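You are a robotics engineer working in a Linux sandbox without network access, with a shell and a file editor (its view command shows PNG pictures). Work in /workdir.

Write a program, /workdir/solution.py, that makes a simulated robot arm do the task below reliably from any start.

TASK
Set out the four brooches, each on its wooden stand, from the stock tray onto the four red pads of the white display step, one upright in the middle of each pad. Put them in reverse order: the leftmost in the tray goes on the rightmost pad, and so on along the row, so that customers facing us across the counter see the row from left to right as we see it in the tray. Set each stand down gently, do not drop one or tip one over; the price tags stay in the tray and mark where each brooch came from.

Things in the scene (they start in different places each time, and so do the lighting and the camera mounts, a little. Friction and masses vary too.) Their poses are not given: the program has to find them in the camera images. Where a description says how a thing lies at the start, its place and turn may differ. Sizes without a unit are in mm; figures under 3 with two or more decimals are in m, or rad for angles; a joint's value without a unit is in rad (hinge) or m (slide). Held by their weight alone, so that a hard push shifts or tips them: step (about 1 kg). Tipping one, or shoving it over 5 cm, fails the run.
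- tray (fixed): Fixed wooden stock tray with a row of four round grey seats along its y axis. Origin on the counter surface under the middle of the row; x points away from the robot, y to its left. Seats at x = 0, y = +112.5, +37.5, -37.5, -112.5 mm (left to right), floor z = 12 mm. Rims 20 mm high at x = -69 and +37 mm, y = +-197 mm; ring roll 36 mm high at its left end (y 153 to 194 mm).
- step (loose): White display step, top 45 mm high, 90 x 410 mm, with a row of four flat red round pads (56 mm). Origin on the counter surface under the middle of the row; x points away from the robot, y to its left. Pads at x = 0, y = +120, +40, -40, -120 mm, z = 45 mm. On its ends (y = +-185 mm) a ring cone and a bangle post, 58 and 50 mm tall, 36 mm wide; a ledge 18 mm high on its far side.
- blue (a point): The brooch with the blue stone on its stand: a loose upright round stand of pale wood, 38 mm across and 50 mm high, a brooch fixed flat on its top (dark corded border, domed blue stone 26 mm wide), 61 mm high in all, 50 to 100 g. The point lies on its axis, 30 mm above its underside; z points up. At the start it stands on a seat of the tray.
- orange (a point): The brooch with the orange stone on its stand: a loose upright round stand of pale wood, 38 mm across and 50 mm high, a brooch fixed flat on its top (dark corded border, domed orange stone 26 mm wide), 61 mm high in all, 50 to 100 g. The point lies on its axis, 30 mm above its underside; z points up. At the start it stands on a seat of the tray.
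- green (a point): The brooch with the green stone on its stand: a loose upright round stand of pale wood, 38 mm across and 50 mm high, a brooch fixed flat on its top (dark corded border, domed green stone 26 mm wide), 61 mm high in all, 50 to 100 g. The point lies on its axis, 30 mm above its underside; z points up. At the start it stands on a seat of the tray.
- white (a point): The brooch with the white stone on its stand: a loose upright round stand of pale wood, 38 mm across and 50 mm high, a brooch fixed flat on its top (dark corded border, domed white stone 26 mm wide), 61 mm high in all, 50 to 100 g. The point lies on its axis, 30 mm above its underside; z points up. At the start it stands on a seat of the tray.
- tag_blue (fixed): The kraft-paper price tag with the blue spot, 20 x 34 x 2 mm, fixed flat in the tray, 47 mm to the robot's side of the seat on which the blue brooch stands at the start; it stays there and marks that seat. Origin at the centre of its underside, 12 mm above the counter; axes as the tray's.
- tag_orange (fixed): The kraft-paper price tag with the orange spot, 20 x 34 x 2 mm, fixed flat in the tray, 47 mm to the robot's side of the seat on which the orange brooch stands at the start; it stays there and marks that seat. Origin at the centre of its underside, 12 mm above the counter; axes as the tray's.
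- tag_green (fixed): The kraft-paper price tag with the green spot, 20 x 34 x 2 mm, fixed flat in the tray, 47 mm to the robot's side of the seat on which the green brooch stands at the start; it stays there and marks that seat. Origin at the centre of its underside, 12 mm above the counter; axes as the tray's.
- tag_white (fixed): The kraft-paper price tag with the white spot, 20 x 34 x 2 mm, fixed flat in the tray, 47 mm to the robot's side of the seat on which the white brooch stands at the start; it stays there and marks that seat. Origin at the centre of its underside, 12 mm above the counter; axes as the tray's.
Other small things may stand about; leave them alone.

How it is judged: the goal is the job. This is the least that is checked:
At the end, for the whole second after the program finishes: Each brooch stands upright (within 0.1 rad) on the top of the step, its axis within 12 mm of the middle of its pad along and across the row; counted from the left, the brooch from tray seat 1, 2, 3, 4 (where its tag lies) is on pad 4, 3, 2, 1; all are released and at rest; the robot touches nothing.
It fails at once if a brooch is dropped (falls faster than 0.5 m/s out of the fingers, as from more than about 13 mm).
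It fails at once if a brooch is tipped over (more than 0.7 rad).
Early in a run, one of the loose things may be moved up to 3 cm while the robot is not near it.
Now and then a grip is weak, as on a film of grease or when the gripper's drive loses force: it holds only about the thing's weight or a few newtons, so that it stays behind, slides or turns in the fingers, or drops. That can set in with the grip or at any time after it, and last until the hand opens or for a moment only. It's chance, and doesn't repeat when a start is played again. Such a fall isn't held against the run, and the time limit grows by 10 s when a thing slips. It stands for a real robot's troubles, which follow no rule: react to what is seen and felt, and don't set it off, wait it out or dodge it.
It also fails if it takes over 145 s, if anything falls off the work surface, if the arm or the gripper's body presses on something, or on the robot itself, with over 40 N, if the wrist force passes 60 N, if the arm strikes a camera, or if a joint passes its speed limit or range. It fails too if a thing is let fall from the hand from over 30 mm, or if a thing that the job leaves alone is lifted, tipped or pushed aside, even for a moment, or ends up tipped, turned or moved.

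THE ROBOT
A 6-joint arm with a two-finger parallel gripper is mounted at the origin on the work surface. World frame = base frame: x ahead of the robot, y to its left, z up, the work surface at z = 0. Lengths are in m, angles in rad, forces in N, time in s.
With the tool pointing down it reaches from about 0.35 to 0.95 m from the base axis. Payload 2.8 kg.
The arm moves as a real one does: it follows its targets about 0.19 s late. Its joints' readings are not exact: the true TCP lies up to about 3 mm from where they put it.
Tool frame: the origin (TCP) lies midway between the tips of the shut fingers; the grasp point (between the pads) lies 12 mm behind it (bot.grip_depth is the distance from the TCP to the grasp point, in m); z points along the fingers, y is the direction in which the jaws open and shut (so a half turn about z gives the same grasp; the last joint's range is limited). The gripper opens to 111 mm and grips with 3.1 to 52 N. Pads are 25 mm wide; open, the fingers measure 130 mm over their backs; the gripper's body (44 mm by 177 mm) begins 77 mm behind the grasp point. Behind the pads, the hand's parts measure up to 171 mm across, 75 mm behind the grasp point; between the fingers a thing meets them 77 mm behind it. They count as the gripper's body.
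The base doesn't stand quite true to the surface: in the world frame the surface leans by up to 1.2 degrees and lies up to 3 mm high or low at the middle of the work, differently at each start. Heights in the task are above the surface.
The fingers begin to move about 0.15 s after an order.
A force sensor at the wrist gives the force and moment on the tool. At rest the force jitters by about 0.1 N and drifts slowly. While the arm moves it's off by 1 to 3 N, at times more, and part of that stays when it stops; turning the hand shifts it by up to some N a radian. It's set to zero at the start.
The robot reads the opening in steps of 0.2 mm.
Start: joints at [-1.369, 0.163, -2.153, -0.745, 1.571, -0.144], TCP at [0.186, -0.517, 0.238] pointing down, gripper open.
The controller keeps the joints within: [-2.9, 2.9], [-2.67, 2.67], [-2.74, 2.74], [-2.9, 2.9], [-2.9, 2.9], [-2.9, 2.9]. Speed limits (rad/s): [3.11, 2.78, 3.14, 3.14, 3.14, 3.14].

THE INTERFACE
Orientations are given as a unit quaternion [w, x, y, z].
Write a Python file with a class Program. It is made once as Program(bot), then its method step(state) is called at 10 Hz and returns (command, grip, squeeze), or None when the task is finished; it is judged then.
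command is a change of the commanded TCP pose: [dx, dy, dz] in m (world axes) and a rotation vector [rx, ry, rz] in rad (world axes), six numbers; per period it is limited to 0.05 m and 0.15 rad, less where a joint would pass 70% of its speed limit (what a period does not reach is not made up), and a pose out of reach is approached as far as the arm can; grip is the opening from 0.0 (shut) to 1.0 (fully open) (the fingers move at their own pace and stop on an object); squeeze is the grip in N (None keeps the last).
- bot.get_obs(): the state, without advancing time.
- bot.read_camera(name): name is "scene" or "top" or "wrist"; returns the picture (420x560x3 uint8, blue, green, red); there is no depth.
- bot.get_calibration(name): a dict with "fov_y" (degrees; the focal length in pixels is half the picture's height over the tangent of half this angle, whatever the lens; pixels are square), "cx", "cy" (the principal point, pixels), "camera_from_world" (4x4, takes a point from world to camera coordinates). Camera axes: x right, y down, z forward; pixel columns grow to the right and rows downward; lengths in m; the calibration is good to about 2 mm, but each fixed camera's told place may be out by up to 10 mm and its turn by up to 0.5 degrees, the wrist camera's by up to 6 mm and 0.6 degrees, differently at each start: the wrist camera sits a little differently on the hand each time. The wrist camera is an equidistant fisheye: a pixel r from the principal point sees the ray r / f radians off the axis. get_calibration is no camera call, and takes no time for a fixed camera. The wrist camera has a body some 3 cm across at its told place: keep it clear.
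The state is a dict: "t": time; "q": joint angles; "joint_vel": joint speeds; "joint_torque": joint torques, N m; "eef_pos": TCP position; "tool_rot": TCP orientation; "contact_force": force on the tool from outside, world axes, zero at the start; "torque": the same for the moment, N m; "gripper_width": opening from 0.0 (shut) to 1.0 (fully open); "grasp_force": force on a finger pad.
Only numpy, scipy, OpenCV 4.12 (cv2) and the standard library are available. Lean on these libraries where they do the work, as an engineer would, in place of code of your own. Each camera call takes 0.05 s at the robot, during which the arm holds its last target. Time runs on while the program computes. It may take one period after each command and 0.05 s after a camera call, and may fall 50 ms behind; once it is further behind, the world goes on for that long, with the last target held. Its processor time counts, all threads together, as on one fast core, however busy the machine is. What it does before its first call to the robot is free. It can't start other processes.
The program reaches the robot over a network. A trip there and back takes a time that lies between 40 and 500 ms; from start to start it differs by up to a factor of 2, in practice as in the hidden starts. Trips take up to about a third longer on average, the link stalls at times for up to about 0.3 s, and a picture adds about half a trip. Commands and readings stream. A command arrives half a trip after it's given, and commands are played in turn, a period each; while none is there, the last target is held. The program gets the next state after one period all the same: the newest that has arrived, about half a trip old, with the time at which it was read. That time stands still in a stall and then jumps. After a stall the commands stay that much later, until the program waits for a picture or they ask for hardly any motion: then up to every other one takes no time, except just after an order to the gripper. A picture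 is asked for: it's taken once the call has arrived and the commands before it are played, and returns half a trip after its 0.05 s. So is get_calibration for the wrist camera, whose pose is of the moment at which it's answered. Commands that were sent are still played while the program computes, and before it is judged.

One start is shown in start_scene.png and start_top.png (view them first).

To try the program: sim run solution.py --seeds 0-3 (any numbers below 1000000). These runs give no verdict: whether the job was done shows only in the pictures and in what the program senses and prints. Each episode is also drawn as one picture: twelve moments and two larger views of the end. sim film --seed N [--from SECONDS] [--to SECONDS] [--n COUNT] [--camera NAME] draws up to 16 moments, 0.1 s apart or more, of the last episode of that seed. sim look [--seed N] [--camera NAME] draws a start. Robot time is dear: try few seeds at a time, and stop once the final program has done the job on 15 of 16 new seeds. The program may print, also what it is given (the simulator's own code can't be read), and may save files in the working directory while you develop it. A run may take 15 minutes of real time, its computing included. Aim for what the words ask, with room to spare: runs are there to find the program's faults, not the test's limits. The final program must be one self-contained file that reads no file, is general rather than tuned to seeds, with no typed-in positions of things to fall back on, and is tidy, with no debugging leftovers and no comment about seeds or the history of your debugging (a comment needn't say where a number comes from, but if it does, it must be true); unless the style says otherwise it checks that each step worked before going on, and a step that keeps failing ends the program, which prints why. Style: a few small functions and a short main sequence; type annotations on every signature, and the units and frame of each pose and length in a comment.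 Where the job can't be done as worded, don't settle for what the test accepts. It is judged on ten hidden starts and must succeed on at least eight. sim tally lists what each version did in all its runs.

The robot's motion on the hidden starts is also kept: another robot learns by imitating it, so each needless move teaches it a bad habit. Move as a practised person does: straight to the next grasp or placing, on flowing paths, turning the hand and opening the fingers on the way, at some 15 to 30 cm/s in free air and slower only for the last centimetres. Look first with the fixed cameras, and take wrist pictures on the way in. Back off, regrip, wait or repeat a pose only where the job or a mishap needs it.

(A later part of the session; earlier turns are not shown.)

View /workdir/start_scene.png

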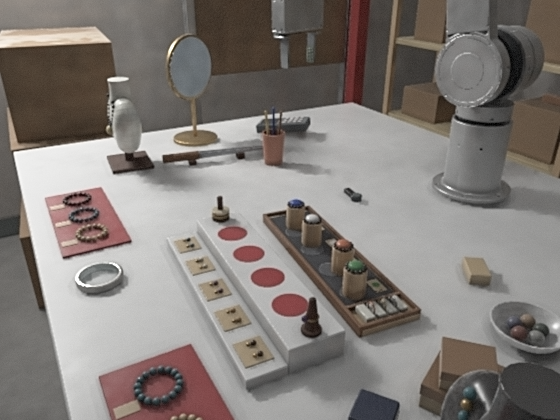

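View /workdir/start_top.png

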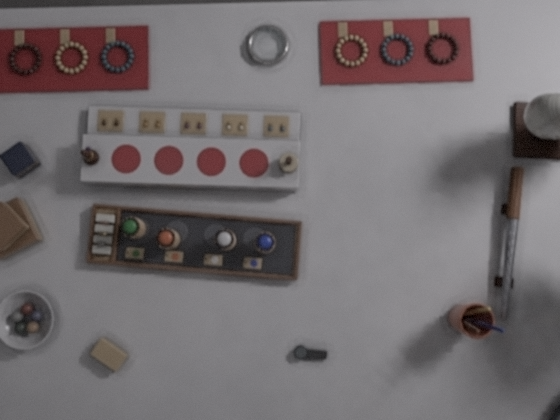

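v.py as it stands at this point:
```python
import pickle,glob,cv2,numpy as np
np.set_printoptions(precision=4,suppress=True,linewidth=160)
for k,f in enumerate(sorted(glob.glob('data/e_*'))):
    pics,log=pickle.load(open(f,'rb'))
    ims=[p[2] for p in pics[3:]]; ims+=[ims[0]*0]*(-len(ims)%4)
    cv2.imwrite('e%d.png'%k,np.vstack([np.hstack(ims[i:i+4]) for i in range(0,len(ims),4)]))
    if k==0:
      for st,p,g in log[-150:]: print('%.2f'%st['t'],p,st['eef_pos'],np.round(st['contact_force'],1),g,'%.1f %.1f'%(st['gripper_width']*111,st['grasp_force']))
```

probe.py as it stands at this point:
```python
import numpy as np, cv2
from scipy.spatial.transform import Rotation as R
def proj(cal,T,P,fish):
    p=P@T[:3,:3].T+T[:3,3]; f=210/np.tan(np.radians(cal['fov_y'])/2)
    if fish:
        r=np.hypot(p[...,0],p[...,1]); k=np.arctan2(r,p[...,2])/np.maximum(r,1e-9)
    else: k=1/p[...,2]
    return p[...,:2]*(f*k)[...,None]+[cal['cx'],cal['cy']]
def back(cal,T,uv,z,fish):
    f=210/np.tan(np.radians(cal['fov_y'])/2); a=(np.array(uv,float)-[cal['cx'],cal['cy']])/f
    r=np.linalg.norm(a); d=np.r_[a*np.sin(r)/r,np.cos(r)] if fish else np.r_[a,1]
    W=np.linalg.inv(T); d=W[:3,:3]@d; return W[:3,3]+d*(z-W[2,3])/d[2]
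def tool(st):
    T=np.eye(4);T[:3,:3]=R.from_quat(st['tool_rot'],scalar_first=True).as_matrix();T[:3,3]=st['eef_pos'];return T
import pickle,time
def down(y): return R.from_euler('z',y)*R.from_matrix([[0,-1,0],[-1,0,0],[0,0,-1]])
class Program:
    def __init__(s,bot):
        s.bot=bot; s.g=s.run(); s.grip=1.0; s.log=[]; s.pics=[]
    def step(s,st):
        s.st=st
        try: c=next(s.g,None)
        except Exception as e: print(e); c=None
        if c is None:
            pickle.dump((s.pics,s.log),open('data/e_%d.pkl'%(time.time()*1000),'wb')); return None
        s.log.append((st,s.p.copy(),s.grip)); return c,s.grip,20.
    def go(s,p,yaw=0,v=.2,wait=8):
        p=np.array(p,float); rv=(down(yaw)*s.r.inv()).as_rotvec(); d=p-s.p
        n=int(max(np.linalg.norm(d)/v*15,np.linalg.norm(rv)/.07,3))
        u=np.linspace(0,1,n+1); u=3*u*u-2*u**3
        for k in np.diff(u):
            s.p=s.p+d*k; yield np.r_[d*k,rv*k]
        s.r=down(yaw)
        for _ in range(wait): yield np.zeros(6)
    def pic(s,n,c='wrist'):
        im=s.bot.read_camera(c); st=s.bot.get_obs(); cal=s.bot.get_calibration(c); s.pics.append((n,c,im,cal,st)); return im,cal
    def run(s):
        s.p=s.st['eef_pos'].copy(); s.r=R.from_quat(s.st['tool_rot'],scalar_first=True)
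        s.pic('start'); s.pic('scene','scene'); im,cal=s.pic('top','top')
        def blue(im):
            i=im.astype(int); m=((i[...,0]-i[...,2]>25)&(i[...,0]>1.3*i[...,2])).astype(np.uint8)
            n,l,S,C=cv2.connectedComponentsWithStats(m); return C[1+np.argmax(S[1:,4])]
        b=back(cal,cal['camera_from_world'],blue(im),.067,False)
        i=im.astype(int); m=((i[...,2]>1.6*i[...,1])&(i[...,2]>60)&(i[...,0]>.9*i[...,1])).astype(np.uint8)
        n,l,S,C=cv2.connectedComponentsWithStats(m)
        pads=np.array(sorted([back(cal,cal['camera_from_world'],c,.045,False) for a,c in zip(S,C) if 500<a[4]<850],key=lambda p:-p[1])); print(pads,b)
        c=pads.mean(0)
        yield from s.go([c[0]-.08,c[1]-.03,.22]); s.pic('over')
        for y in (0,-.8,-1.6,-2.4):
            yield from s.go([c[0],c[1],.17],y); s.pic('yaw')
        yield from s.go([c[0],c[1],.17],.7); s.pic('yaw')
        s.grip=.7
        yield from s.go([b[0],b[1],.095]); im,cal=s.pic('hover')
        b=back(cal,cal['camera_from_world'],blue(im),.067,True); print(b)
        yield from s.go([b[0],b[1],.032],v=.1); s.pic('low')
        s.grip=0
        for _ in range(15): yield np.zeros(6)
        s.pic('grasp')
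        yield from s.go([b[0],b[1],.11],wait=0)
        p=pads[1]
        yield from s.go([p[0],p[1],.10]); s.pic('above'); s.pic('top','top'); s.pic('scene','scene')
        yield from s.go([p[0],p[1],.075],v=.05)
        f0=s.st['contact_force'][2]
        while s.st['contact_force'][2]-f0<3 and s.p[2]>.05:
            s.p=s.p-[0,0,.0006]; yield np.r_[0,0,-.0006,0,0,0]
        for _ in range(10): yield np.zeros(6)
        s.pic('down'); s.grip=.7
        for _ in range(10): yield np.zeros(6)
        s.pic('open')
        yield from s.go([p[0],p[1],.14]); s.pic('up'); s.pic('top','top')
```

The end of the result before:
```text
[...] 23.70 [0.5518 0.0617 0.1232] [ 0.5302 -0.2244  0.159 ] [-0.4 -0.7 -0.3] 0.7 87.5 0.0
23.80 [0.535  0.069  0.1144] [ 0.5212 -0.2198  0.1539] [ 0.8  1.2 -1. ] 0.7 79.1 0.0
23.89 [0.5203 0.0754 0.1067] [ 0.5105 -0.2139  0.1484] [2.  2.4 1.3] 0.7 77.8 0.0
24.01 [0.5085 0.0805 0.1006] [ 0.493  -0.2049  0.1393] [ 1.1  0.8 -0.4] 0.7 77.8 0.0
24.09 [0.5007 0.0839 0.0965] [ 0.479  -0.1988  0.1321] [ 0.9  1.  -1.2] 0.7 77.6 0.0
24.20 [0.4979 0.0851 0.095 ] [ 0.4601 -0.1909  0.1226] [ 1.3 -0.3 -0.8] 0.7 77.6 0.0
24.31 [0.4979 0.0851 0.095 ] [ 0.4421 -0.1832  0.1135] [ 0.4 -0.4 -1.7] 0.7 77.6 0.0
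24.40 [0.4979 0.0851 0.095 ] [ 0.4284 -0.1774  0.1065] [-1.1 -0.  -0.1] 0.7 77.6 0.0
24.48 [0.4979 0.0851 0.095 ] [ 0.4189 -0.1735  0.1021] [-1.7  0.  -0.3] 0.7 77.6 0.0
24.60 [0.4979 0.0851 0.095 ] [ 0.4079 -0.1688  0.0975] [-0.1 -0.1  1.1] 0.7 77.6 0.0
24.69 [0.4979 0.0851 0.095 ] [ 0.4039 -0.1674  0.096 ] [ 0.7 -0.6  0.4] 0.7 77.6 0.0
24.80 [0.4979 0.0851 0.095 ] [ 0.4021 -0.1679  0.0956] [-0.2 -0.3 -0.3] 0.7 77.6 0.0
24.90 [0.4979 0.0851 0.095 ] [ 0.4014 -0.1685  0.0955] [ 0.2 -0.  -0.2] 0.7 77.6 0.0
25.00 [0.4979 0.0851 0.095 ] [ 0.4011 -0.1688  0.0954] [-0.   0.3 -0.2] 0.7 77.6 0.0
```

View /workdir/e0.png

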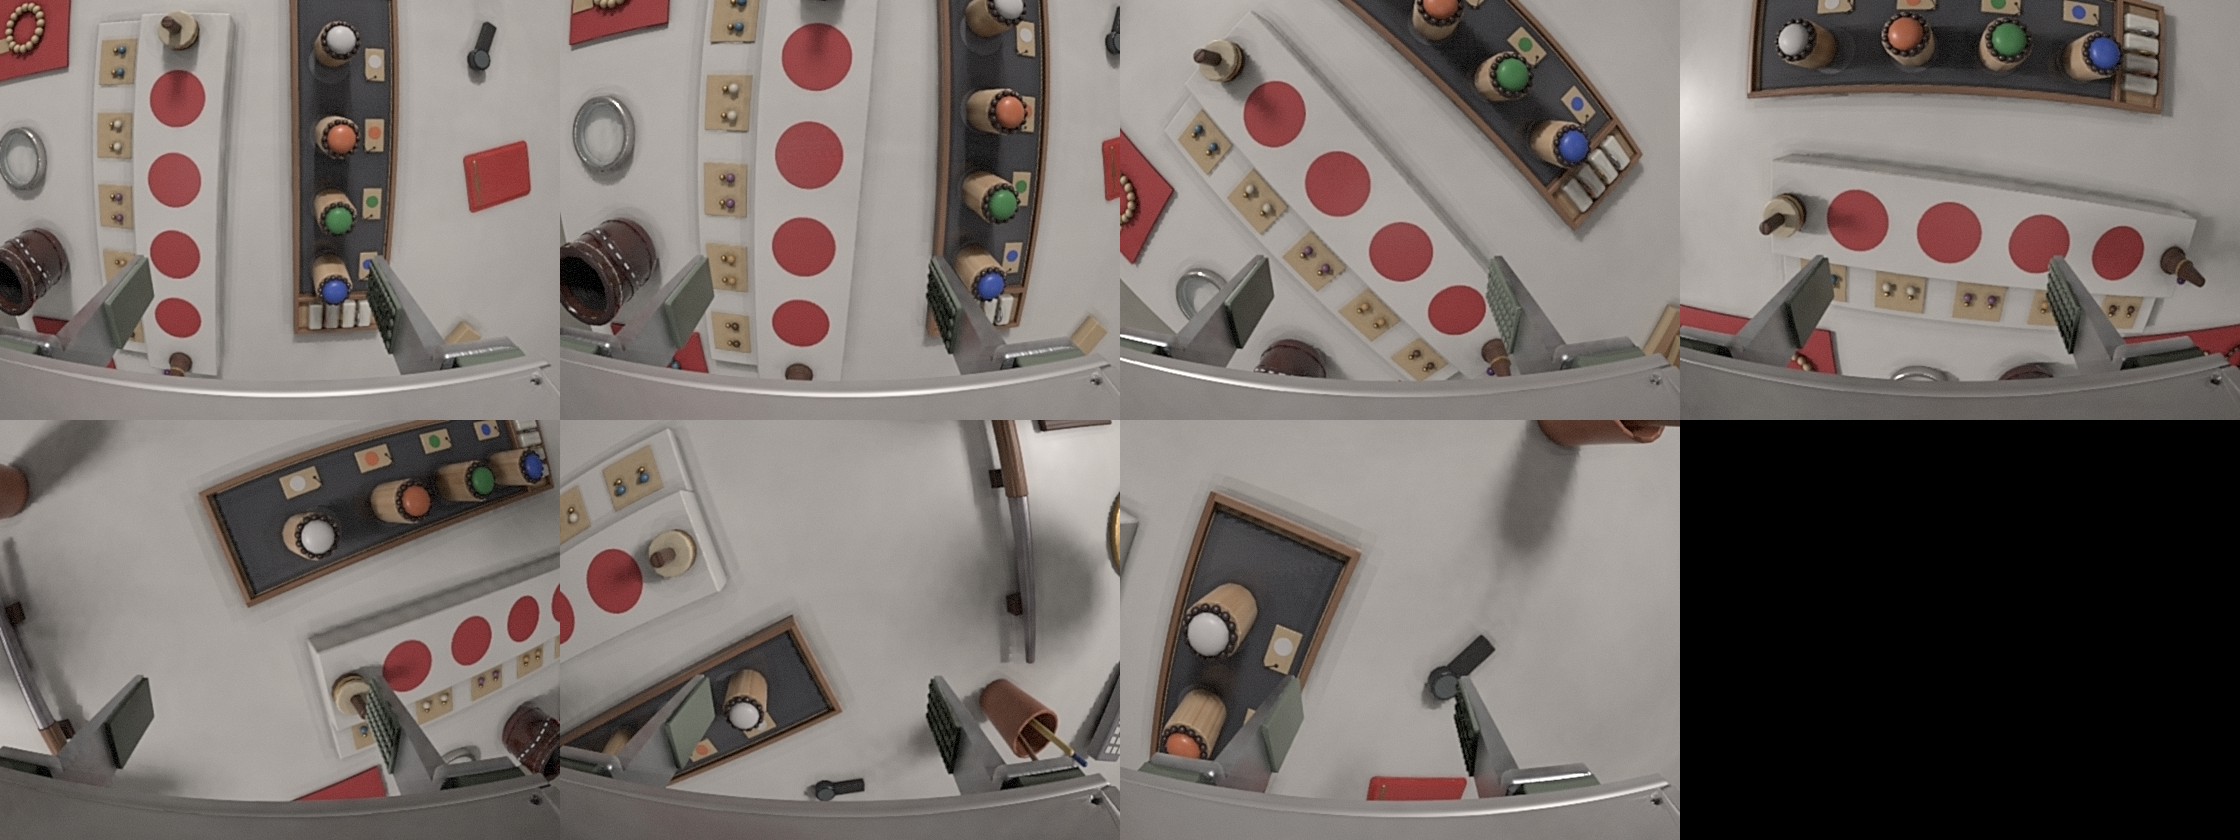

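```bash
cd /workdir; sed -i 's/for y in (0,-.8,-1.6,-2.4)/for y in (-.9,1.6,.8)/; s/c\[1\],.17\],.7)/c[1],.17],0)/' probe.py; sed -i 's/if k==0:/if k==1:/; s/log\[-150:\]/log[-135:]/' v.py
sim run probe.py --seeds 0,7; python3 v.py
```

View /workdir/e1.png

```text
seed 0: ran (45.07 s, 0.06 s of it while the program computed)
  peaks (forces smoothed over 0.04 s; joint_speed as a share of its limit): {'wrist_N': 22.17, 'joint_speed': 0.34}
  printed:
    [[0.65424943 0.2737975  0.045     ]
     [0.65788944 0.19311576 0.045     ]
     [0.66171586 0.11247133 0.045     ]
     [0.66519238 0.03178878 0.045     ]] [0.49444701 0.03903906 0.067     ]
    [0.48494119 0.03953633 0.067     ]
seed 7: ran (46.33 s)
  peaks (forces smoothed over 0.04 s; joint_speed as a share of its limit): {'wrist_N': 25.32, 'joint_speed': 0.36}
  printed:
    [[ 0.65765977  0.22734674  0.045     ]
     [ 0.66401202  0.14681951  0.045     ]
     [ 0.67037742  0.06672298  0.045     ]
     [ 0.67658738 -0.01326727  0.045     ]] [0.52755396 0.2704475  0.067     ]
    [0.53145481 0.27148464 0.067     ]
seed 0 drawn, picture: /workdir/pics/film_13_0.png
seed 7 drawn, picture: /workdir/pics/film_13_7.png
2 run
23.49 [0.4944 0.039  0.095 ] [0.5092 0.048  0.1044] [-0.2  1.4 -0.2] 0.7 77.6 0.0
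23.61 [0.4944 0.039  0.095 ] [0.5018 0.0425 0.1018] [ 0.4 -0.1 -0.5] 0.7 77.6 0.0
23.69 [0.4944 0.039  0.095 ] [0.4982 0.0403 0.0992] [-2.1 -0.5  0.2] 0.7 77.6 0.0
23.81 [0.4944 0.039  0.095 ] [0.4958 0.0391 0.0968] [ 0.5  0.2 -0.3] 0.7 77.6 0.0
23.89 [0.4944 0.039  0.095 ] [0.4952 0.0389 0.0962] [ 0.2  0.1 -0.3] 0.7 77.6 0.0
23.99 [0.4941 0.0391 0.0928] [0.4949 0.0388 0.096 ] [ 0.1  0.2 -0.2] 0.7 77.6 0.0
24.93 [0.4932 0.0391 0.087 ] [0.4945 0.0386 0.0956] [ 0.2  0.2 -0.1] 0.7 77.6 0.0
25.04 [0.492  0.0392 0.0787] [0.4946 0.0386 0.0956] [ 0.3 -0.1 -0. ] 0.7 77.6 0.0
25.13 [0.4905 0.0392 0.0687] [0.4945 0.0386 0.0956] [ 0.3  0.1 -0.1] 0.7 77.6 0.0
25.24 [0.4889 0.0393 0.0583] [0.4947 0.0386 0.0954] [ 0.4 -0.6  0.4] 0.7 77.6 0.0
25.27 [0.4874 0.0394 0.0483] [0.4948 0.0386 0.095 ] [ 0.2 -0.3  0.5] 0.7 77.6 0.0
25.44 [0.4861 0.0395 0.04  ] [0.4939 0.0386 0.0884] [-0.1  0.2 -0.2] 0.7 77.6 0.0
25.54 [0.4853 0.0395 0.0342] [0.4925 0.0387 0.0805] [ 0.7 -0.5 -0.4] 0.7 77.6 0.0
25.62 [0.4849 0.0395 0.032 ] [0.4911 0.0388 0.0731] [-0.5 -0.7  0.1] 0.7 77.6 0.0
25.72 [0.4849 0.0395 0.032 ] [0.4899 0.039  0.0648] [-1.3  0.6  0.2] 0.7 77.6 0.0
25.78 [0.4849 0.0395 0.032 ] [0.4889 0.0391 0.0584] [-0.   0.9  0. ] 0.7 77.6 0.0
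25.78 [0.4849 0.0395 0.032 ] [0.4889 0.0391 0.0584] [-0.   0.9  0. ] 0.7 77.6 0.0
26.04 [0.4849 0.0395 0.032 ] [0.4846 0.0394 0.0362] [-0.4 -0.9 -0.2] 0.7 77.6 0.0
26.14 [0.4849 0.0395 0.032 ] [0.4842 0.0394 0.0328] [ 0.5 -0.3 -0.9] 0.7 77.6 0.0
26.24 [0.4849 0.0395 0.032 ] [0.4847 0.0394 0.0326] [-0.5 -0.2  0.1] 0.7 77.6 0.0
26.35 [0.4849 0.0395 0.032 ] [0.4853 0.0389 0.0331] [ 0.1 -0.3 -0.2] 0.7 77.6 0.0
26.44 [0.4849 0.0395 0.032 ] [0.4854 0.0387 0.0332] [-0.  -0.2 -0.1] 0.7 77.6 0.0
26.53 [0.4849 0.0395 0.032 ] [0.4855 0.0389 0.0333] [-0.  -0.  -0.1] 0 77.6 0.0
27.36 [0.4849 0.0395 0.032 ] [0.485  0.0389 0.0324] [-0.2 -0.1 -0.1] 0 77.6 0.0
27.48 [0.4849 0.0395 0.032 ] [0.485  0.0389 0.0324] [-0.3  0.1 -0.1] 0 77.6 0.0
27.54 [0.4849 0.0395 0.032 ] [0.485  0.0389 0.0324] [-0.  -0.1 -0.2] 0 77.6 0.0
27.64 [0.4849 0.0395 0.032 ] [0.485  0.0389 0.0324] [-0.2 -0.1 -0.2] 0 77.6 0.0
27.77 [0.4849 0.0395 0.032 ] [0.485  0.0389 0.0324] [-0.2 -0.1 -0.2] 0 68.3 0.0
27.87 [0.4849 0.0395 0.032 ] [0.485  0.0389 0.0325] [-0.2 -0.3 -0.1] 0 57.3 0.0
27.97 [0.4849 0.0395 0.032 ] [0.485  0.0389 0.0324] [-0.3 -0.2 -0.3] 0 45.1 0.0
28.06 [0.4849 0.0395 0.032 ] [0.485  0.0389 0.0324] [ 0.2 -0.1  0.5] 0 37.4 20.0
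28.17 [0.4849 0.0395 0.032 ] [0.485  0.0389 0.0324] [-0.  -0.   0.5] 0 37.4 20.0
28.27 [0.4849 0.0395 0.032 ] [0.485  0.0389 0.0324] [-0.1  0.   0. ] 0 37.4 20.0
28.34 [0.4849 0.0395 0.032 ] [0.485  0.0389 0.0324] [-0.2  0.   0.5] 0 37.4 20.0
28.42 [0.4849 0.0395 0.032 ] [0.485  0.0389 0.0325] [-0.4  0.1  0.6] 0 37.4 20.0
28.42 [0.4849 0.0395 0.032 ] [0.485  0.0389 0.0325] [-0.4  0.1  0.6] 0 37.4 20.0
28.66 [0.4849 0.0395 0.032 ] [0.485  0.0389 0.0325] [-0.1 -0.3  0.3] 0 37.4 20.0
28.77 [0.4849 0.0395 0.0401] [0.485  0.0389 0.0325] [-0.2  0.1  0.2] 0 37.4 20.0
29.62 [0.4849 0.0395 0.0595] [0.485  0.0389 0.0324] [-0.3 -0.1  0.3] 0 37.4 20.0
29.71 [0.4849 0.0395 0.0825] [0.4851 0.0389 0.0325] [-0.1 -0.1  0.4] 0 37.4 20.0
29.76 [0.4849 0.0395 0.1019] [0.485  0.0389 0.0324] [-0.1  0.1  0.4] 0 37.4 20.0
29.92 [0.4849 0.0395 0.11  ] [0.4848 0.0389 0.0326] [ 0.2  0.4 -1.2] 0 37.4 20.0
30.02 [0.4867 0.0411 0.1099] [0.482  0.0392 0.0357] [-0.1  0.1 -2.8] 0 37.4 20.0
30.12 [0.4916 0.0454 0.1096] [0.4821 0.0392 0.0504] [-0.7 -0.6  0.5] 0 37.4 20.0
30.15 [0.4992 0.0522 0.1092] [0.4827 0.0391 0.0573] [-1.4 -0.3 -0.4] 0 37.4 20.0
30.15 [0.5092 0.061  0.1086] [0.4827 0.0391 0.0573] [-1.4 -0.3 -0.4] 0 37.4 20.0
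30.40 [0.521  0.0716 0.1079] [0.4831 0.0391 0.1031] [ 0.8 -0.   0.1] 0 37.4 20.0
30.52 [0.5344 0.0834 0.1071] [0.4836 0.039  0.1074] [-0.  -0.2 -0.2] 0 37.4 20.0
30.63 [0.5488 0.0962 0.1063] [0.4866 0.0406 0.108 ] [-1.4 -0.9 -1.6] 0 37.4 20.0
30.72 [0.5638 0.1096 0.1054] [0.492  0.0443 0.1102] [-1.9  0.3 -1.3] 0 37.4 20.0
30.82 [0.579  0.1231 0.1046] [0.501  0.052  0.1113] [-0.2  0.  -0.3] 0 37.4 20.0
30.93 [0.5941 0.1364 0.1037] [0.5106 0.061  0.11  ] [-0.  -0.8 -0.3] 0 37.4 20.0
31.02 [0.6085 0.1492 0.1029] [0.5219 0.0714 0.1088] [-0.2  0.2 -1.8] 0 37.4 20.0
31.12 [0.6218 0.1611 0.1021] [0.5349 0.083  0.1079] [-0.4 -0.5 -0.7] 0 37.4 20.0
31.22 [0.6337 0.1716 0.1014] [0.5479 0.0945 0.1073] [ 1.   0.1 -0.2] 0 37.4 20.0
31.32 [0.6436 0.1805 0.1008] [0.5639 0.1087 0.1063] [ 0.2 -0.6 -0.1] 0 37.4 20.0
31.42 [0.6513 0.1872 0.1004] [0.5776 0.121  0.1054] [-0.6 -1.4 -0.5] 0 37.4 20.0
31.50 [0.6562 0.1916 0.1001] [0.5899 0.132  0.1046] [-1.6  0.9  0.2] 0 37.4 20.0
31.62 [0.6579 0.1931 0.1   ] [0.6077 0.148  0.1035] [-0.3  0.7  0.4] 0 37.4 20.0
31.73 [0.6579 0.1931 0.1   ] [0.6208 0.1598 0.1025] [-1.   1.1  0.1] 0 37.4 20.0
31.82 [0.6579 0.1931 0.1   ] [0.6315 0.1695 0.1018] [ 1.6  0.8 -0.4] 0 37.4 20.0
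31.82 [0.6579 0.1931 0.1   ] [0.6315 0.1695 0.1018] [ 1.6  0.8 -0.4] 0 37.4 20.0
32.02 [0.6579 0.1931 0.1   ] [0.6494 0.1859 0.1003] [-0.3  0.8  0. ] 0 37.4 20.0
32.12 [0.6579 0.1931 0.1   ] [0.6541 0.1901 0.1   ] [-0.   0.6 -0.3] 0 37.4 20.0
32.23 [0.6579 0.1931 0.1   ] [0.6565 0.192  0.1002] [-0.1  0.2 -0.7] 0 37.4 20.0
32.33 [0.6579 0.1931 0.1   ] [0.6575 0.1925 0.1007] [-0.2 -0.1 -0.8] 0 37.4 20.0
32.42 [0.6579 0.1931 0.1   ] [0.6578 0.1926 0.101 ] [ 0.   0.1 -0.5] 0 37.4 20.0
32.48 [0.6579 0.1931 0.0986] [0.6579 0.1926 0.1011] [-0.1  0.3 -0.3] 0 37.4 20.0
34.23 [0.6579 0.1931 0.095 ] [0.6578 0.1926 0.1002] [-0.2 -0.1 -0.3] 0 37.4 20.0
34.31 [0.6579 0.1931 0.0902] [0.6579 0.1926 0.1002] [-0.5  0.1 -0.3] 0 37.4 20.0
34.38 [0.6579 0.1931 0.0848] [0.6579 0.1926 0.1002] [-0.3 -0.  -0.2] 0 37.4 20.0
34.39 [0.6579 0.1931 0.08  ] [0.6579 0.1926 0.1002] [-0.5  0.1 -0.3] 0 37.4 20.0
34.60 [0.6579 0.1931 0.0764] [0.6577 0.1926 0.0996] [-0.3 -0.3  0.1] 0 37.4 20.0
34.73 [0.6579 0.1931 0.075 ] [0.6565 0.1924 0.0956] [ 0.2 -0.1 -0.5] 0 37.4 20.0
34.83 [0.6579 0.1931 0.075 ] [0.6573 0.1925 0.0941] [ 0.   0.6 -0.1] 0 37.4 20.0
34.91 [0.6579 0.1931 0.075 ] [0.6582 0.1927 0.0923] [-0.5  0.6 -0.3] 0 37.4 20.0
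35.03 [0.6579 0.1931 0.075 ] [0.659  0.1928 0.087 ] [ 0.5  0.1 -1.4] 0 37.4 20.0
35.13 [0.6579 0.1931 0.075 ] [0.6592 0.1928 0.0822] [ 0.9 -1.  -0.4] 0 37.4 20.0
35.18 [0.6579 0.1931 0.075 ] [0.6593 0.1929 0.0802] [-0.2  0.  -0.3] 0 37.4 20.0
35.28 [0.6579 0.1931 0.075 ] [0.6595 0.1929 0.0776] [-0.6  0.1 -0.3] 0 37.4 20.0
35.37 [0.6579 0.1931 0.075 ] [0.6597 0.1929 0.077 ] [ 0.2  0.2 -0.2] 0 37.4 20.0
35.52 [0.6579 0.1931 0.075 ] [0.6588 0.1928 0.0764] [-0.1 -0.2 -0.5] 0 37.4 20.0
35.63 [0.6579 0.1931 0.0744] [0.6585 0.1927 0.0761] [ 0.1 -0.2 -0.6] 0 37.4 20.0
35.73 [0.6579 0.1931 0.0738] [0.6583 0.1927 0.076 ] [ 0.4  0.1 -0.5] 0 37.4 20.0
35.81 [0.6579 0.1931 0.0732] [0.6583 0.1927 0.0759] [ 0.3  0.2 -0.5] 0 37.4 20.0
35.93 [0.6579 0.1931 0.0726] [0.6582 0.1927 0.0759] [-0.3 -0.1 -0.5] 0 37.4 20.0
36.02 [0.6579 0.1931 0.072 ] [0.6582 0.1927 0.0759] [-0.2 -0.4 -0.1] 0 37.4 20.0
36.12 [0.6579 0.1931 0.0714] [0.6583 0.1926 0.0759] [-0.2 -0.2 -0.1] 0 37.4 20.0
36.20 [0.6579 0.1931 0.0708] [0.6582 0.1926 0.0752] [-0.2 -0.3 -0.3] 0 37.4 20.0
36.33 [0.6579 0.1931 0.0702] [0.658  0.1926 0.074 ] [ 0.1 -0.1 -0.7] 0 37.4 20.0
36.39 [0.6579 0.1931 0.0696] [0.658  0.1927 0.0737] [-0.   0.1 -0.7] 0 37.4 20.0
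36.53 [0.6579 0.1931 0.069 ] [0.6581 0.1926 0.073 ] [ 0.6 -0.  -0.7] 0 37.4 20.0
36.63 [0.6579 0.1931 0.0684] [0.6581 0.1926 0.0725] [-0.1  0.2 -0.4] 0 37.4 20.0
36.73 [0.6579 0.1931 0.0678] [0.6582 0.1927 0.0719] [-0.2  0.4 -0.6] 0 37.4 20.0
36.77 [0.6579 0.1931 0.0672] [0.6581 0.1927 0.0716] [-0.3  0.1 -0.5] 0 37.4 20.0
36.92 [0.6579 0.1931 0.0666] [0.6582 0.1926 0.0708] [ 0.4  0.4 -0.4] 0 37.4 20.0
36.99 [0.6579 0.1931 0.066 ] [0.6581 0.1927 0.0703] [ 0.4  0.2 -0.4] 0 37.4 20.0
37.12 [0.6579 0.1931 0.0654] [0.6577 0.1926 0.0691] [-0.1 -0.2 -0.2] 0 37.4 20.0
37.20 [0.6579 0.1931 0.0648] [0.6576 0.1926 0.0686] [ 0.3 -0.5 -0.3] 0 37.4 20.0
37.29 [0.6579 0.1931 0.0642] [0.6576 0.1926 0.068 ] [ 0.2 -0.2 -0.3] 0 37.4 20.0
37.38 [0.6579 0.1931 0.0636] [0.6576 0.1926 0.0675] [ 0.3 -0.4 -0.1] 0 37.4 20.0
37.49 [0.6579 0.1931 0.063 ] [0.6576 0.1925 0.0669] [ 0.  -0.6 -0.5] 0 37.4 20.0
37.63 [0.6579 0.1931 0.063 ] [0.6578 0.1926 0.0662] [-1.  -0.7  3.9] 0 37.4 20.0
37.73 [0.6579 0.1931 0.063 ] [0.6581 0.1926 0.0662] [-2.  -0.6  8.2] 0 37.4 20.0
37.81 [0.6579 0.1931 0.063 ] [0.6584 0.1927 0.0662] [-2.9 -0.7 10.9] 0 37.4 20.0
37.91 [0.6579 0.1931 0.063 ] [0.6587 0.1928 0.0662] [-3.8 -1.3 15.2] 0 37.4 20.0
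38.03 [0.6579 0.1931 0.063 ] [0.6591 0.1929 0.0661] [-5.  -0.8 19.5] 0 37.4 20.0
38.12 [0.6579 0.1931 0.063 ] [0.6592 0.1928 0.0661] [-5.3 -1.4 21.1] 0 37.4 20.0
38.22 [0.6579 0.1931 0.063 ] [0.6593 0.1929 0.0661] [-5.8 -1.5 21.2] 0 37.4 20.0
38.33 [0.6579 0.1931 0.063 ] [0.6593 0.1929 0.0661] [-5.7 -1.4 21. ] 0 37.4 20.0
38.42 [0.6579 0.1931 0.063 ] [0.6593 0.1929 0.0661] [-6.  -1.4 21.4] 0 37.4 20.0
38.51 [0.6579 0.1931 0.063 ] [0.6593 0.1928 0.0661] [-6.2 -1.5 21.4] 0 37.4 20.0
38.58 [0.6579 0.1931 0.063 ] [0.6593 0.1929 0.066 ] [-6.1 -1.3 21.4] 0.7 37.4 20.0
39.44 [0.6579 0.1931 0.063 ] [0.6593 0.1928 0.0661] [-5.9 -1.3 21.2] 0.7 37.4 20.0
39.52 [0.6579 0.1931 0.063 ] [0.6593 0.1928 0.0661] [-6.1 -1.4 21.5] 0.7 37.4 20.0
39.62 [0.6579 0.1931 0.063 ] [0.6593 0.1928 0.0661] [-5.9 -1.3 21.3] 0.7 37.4 20.0
39.70 [0.6579 0.1931 0.063 ] [0.6593 0.1928 0.0661] [-6.  -1.5 21.4] 0.7 37.4 20.0
39.84 [0.6579 0.1931 0.063 ] [0.659  0.1928 0.0656] [0.8 0.3 1.8] 0.7 40.9 0.0
39.96 [0.6579 0.1931 0.063 ] [0.6584 0.1927 0.064 ] [-0.3  0.3 -0.3] 0.7 53.7 0.0
40.02 [0.6579 0.1931 0.063 ] [0.6584 0.1927 0.0638] [-0.1  0.2 -0.5] 0.7 61.9 0.0
40.16 [0.6579 0.1931 0.063 ] [0.6584 0.1927 0.0637] [ 0.   0.1 -0.2] 0.7 75.8 0.0
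40.25 [0.6579 0.1931 0.063 ] [0.6584 0.1927 0.0637] [ 0.1 -0.  -0.2] 0.7 77.4 0.0
40.37 [0.6579 0.1931 0.071 ] [0.6582 0.1928 0.0636] [0.2 0.2 0.2] 0.7 77.6 0.0
41.22 [0.6579 0.1931 0.0901] [0.6575 0.1927 0.0629] [-0.1  0.3  0. ] 0.7 77.6 0.0
41.30 [0.6579 0.1931 0.1129] [0.6574 0.1927 0.0629] [0.  0.5 0. ] 0.7 77.6 0.0
41.39 [0.6579 0.1931 0.132 ] [0.6574 0.1927 0.0629] [0.2 0.6 0.1] 0.7 77.6 0.0
41.48 [0.6579 0.1931 0.14  ] [0.6569 0.1926 0.0624] [ 0.3  0.6 -0.4] 0.7 77.6 0.0
41.62 [0.6579 0.1931 0.14  ] [0.6539 0.1921 0.0654] [ 0.3 -0.6 -2.1] 0.7 77.6 0.0
41.71 [0.6579 0.1931 0.14  ] [0.6536 0.192  0.0803] [ 1.  -0.8 -2.3] 0.7 77.6 0.0
41.81 [0.6579 0.1931 0.14  ] [0.6553 0.1923 0.103 ] [-1.3 -0.5 -0.8] 0.7 77.6 0.0
41.88 [0.6579 0.1931 0.14  ] [0.6566 0.1925 0.1187] [-1.  -0.   1.5] 0.7 77.6 0.0
42.02 [0.6579 0.1931 0.14  ] [0.6574 0.1927 0.1346] [ 0.5  0.3 -0.3] 0.7 77.6 0.0
42.08 [0.6579 0.1931 0.14  ] [0.6574 0.1927 0.1373] [0.5 0.1 0.1] 0.7 77.6 0.0
42.18 [0.6579 0.1931 0.14  ] [0.657  0.1927 0.1375] [ 0.5 -0.  -0.3] 0.7 77.6 0.0
42.29 [0.6579 0.1931 0.14  ] [0.6569 0.1926 0.1374] [ 0.4 -0.  -0.2] 0.7 77.6 0.0
```

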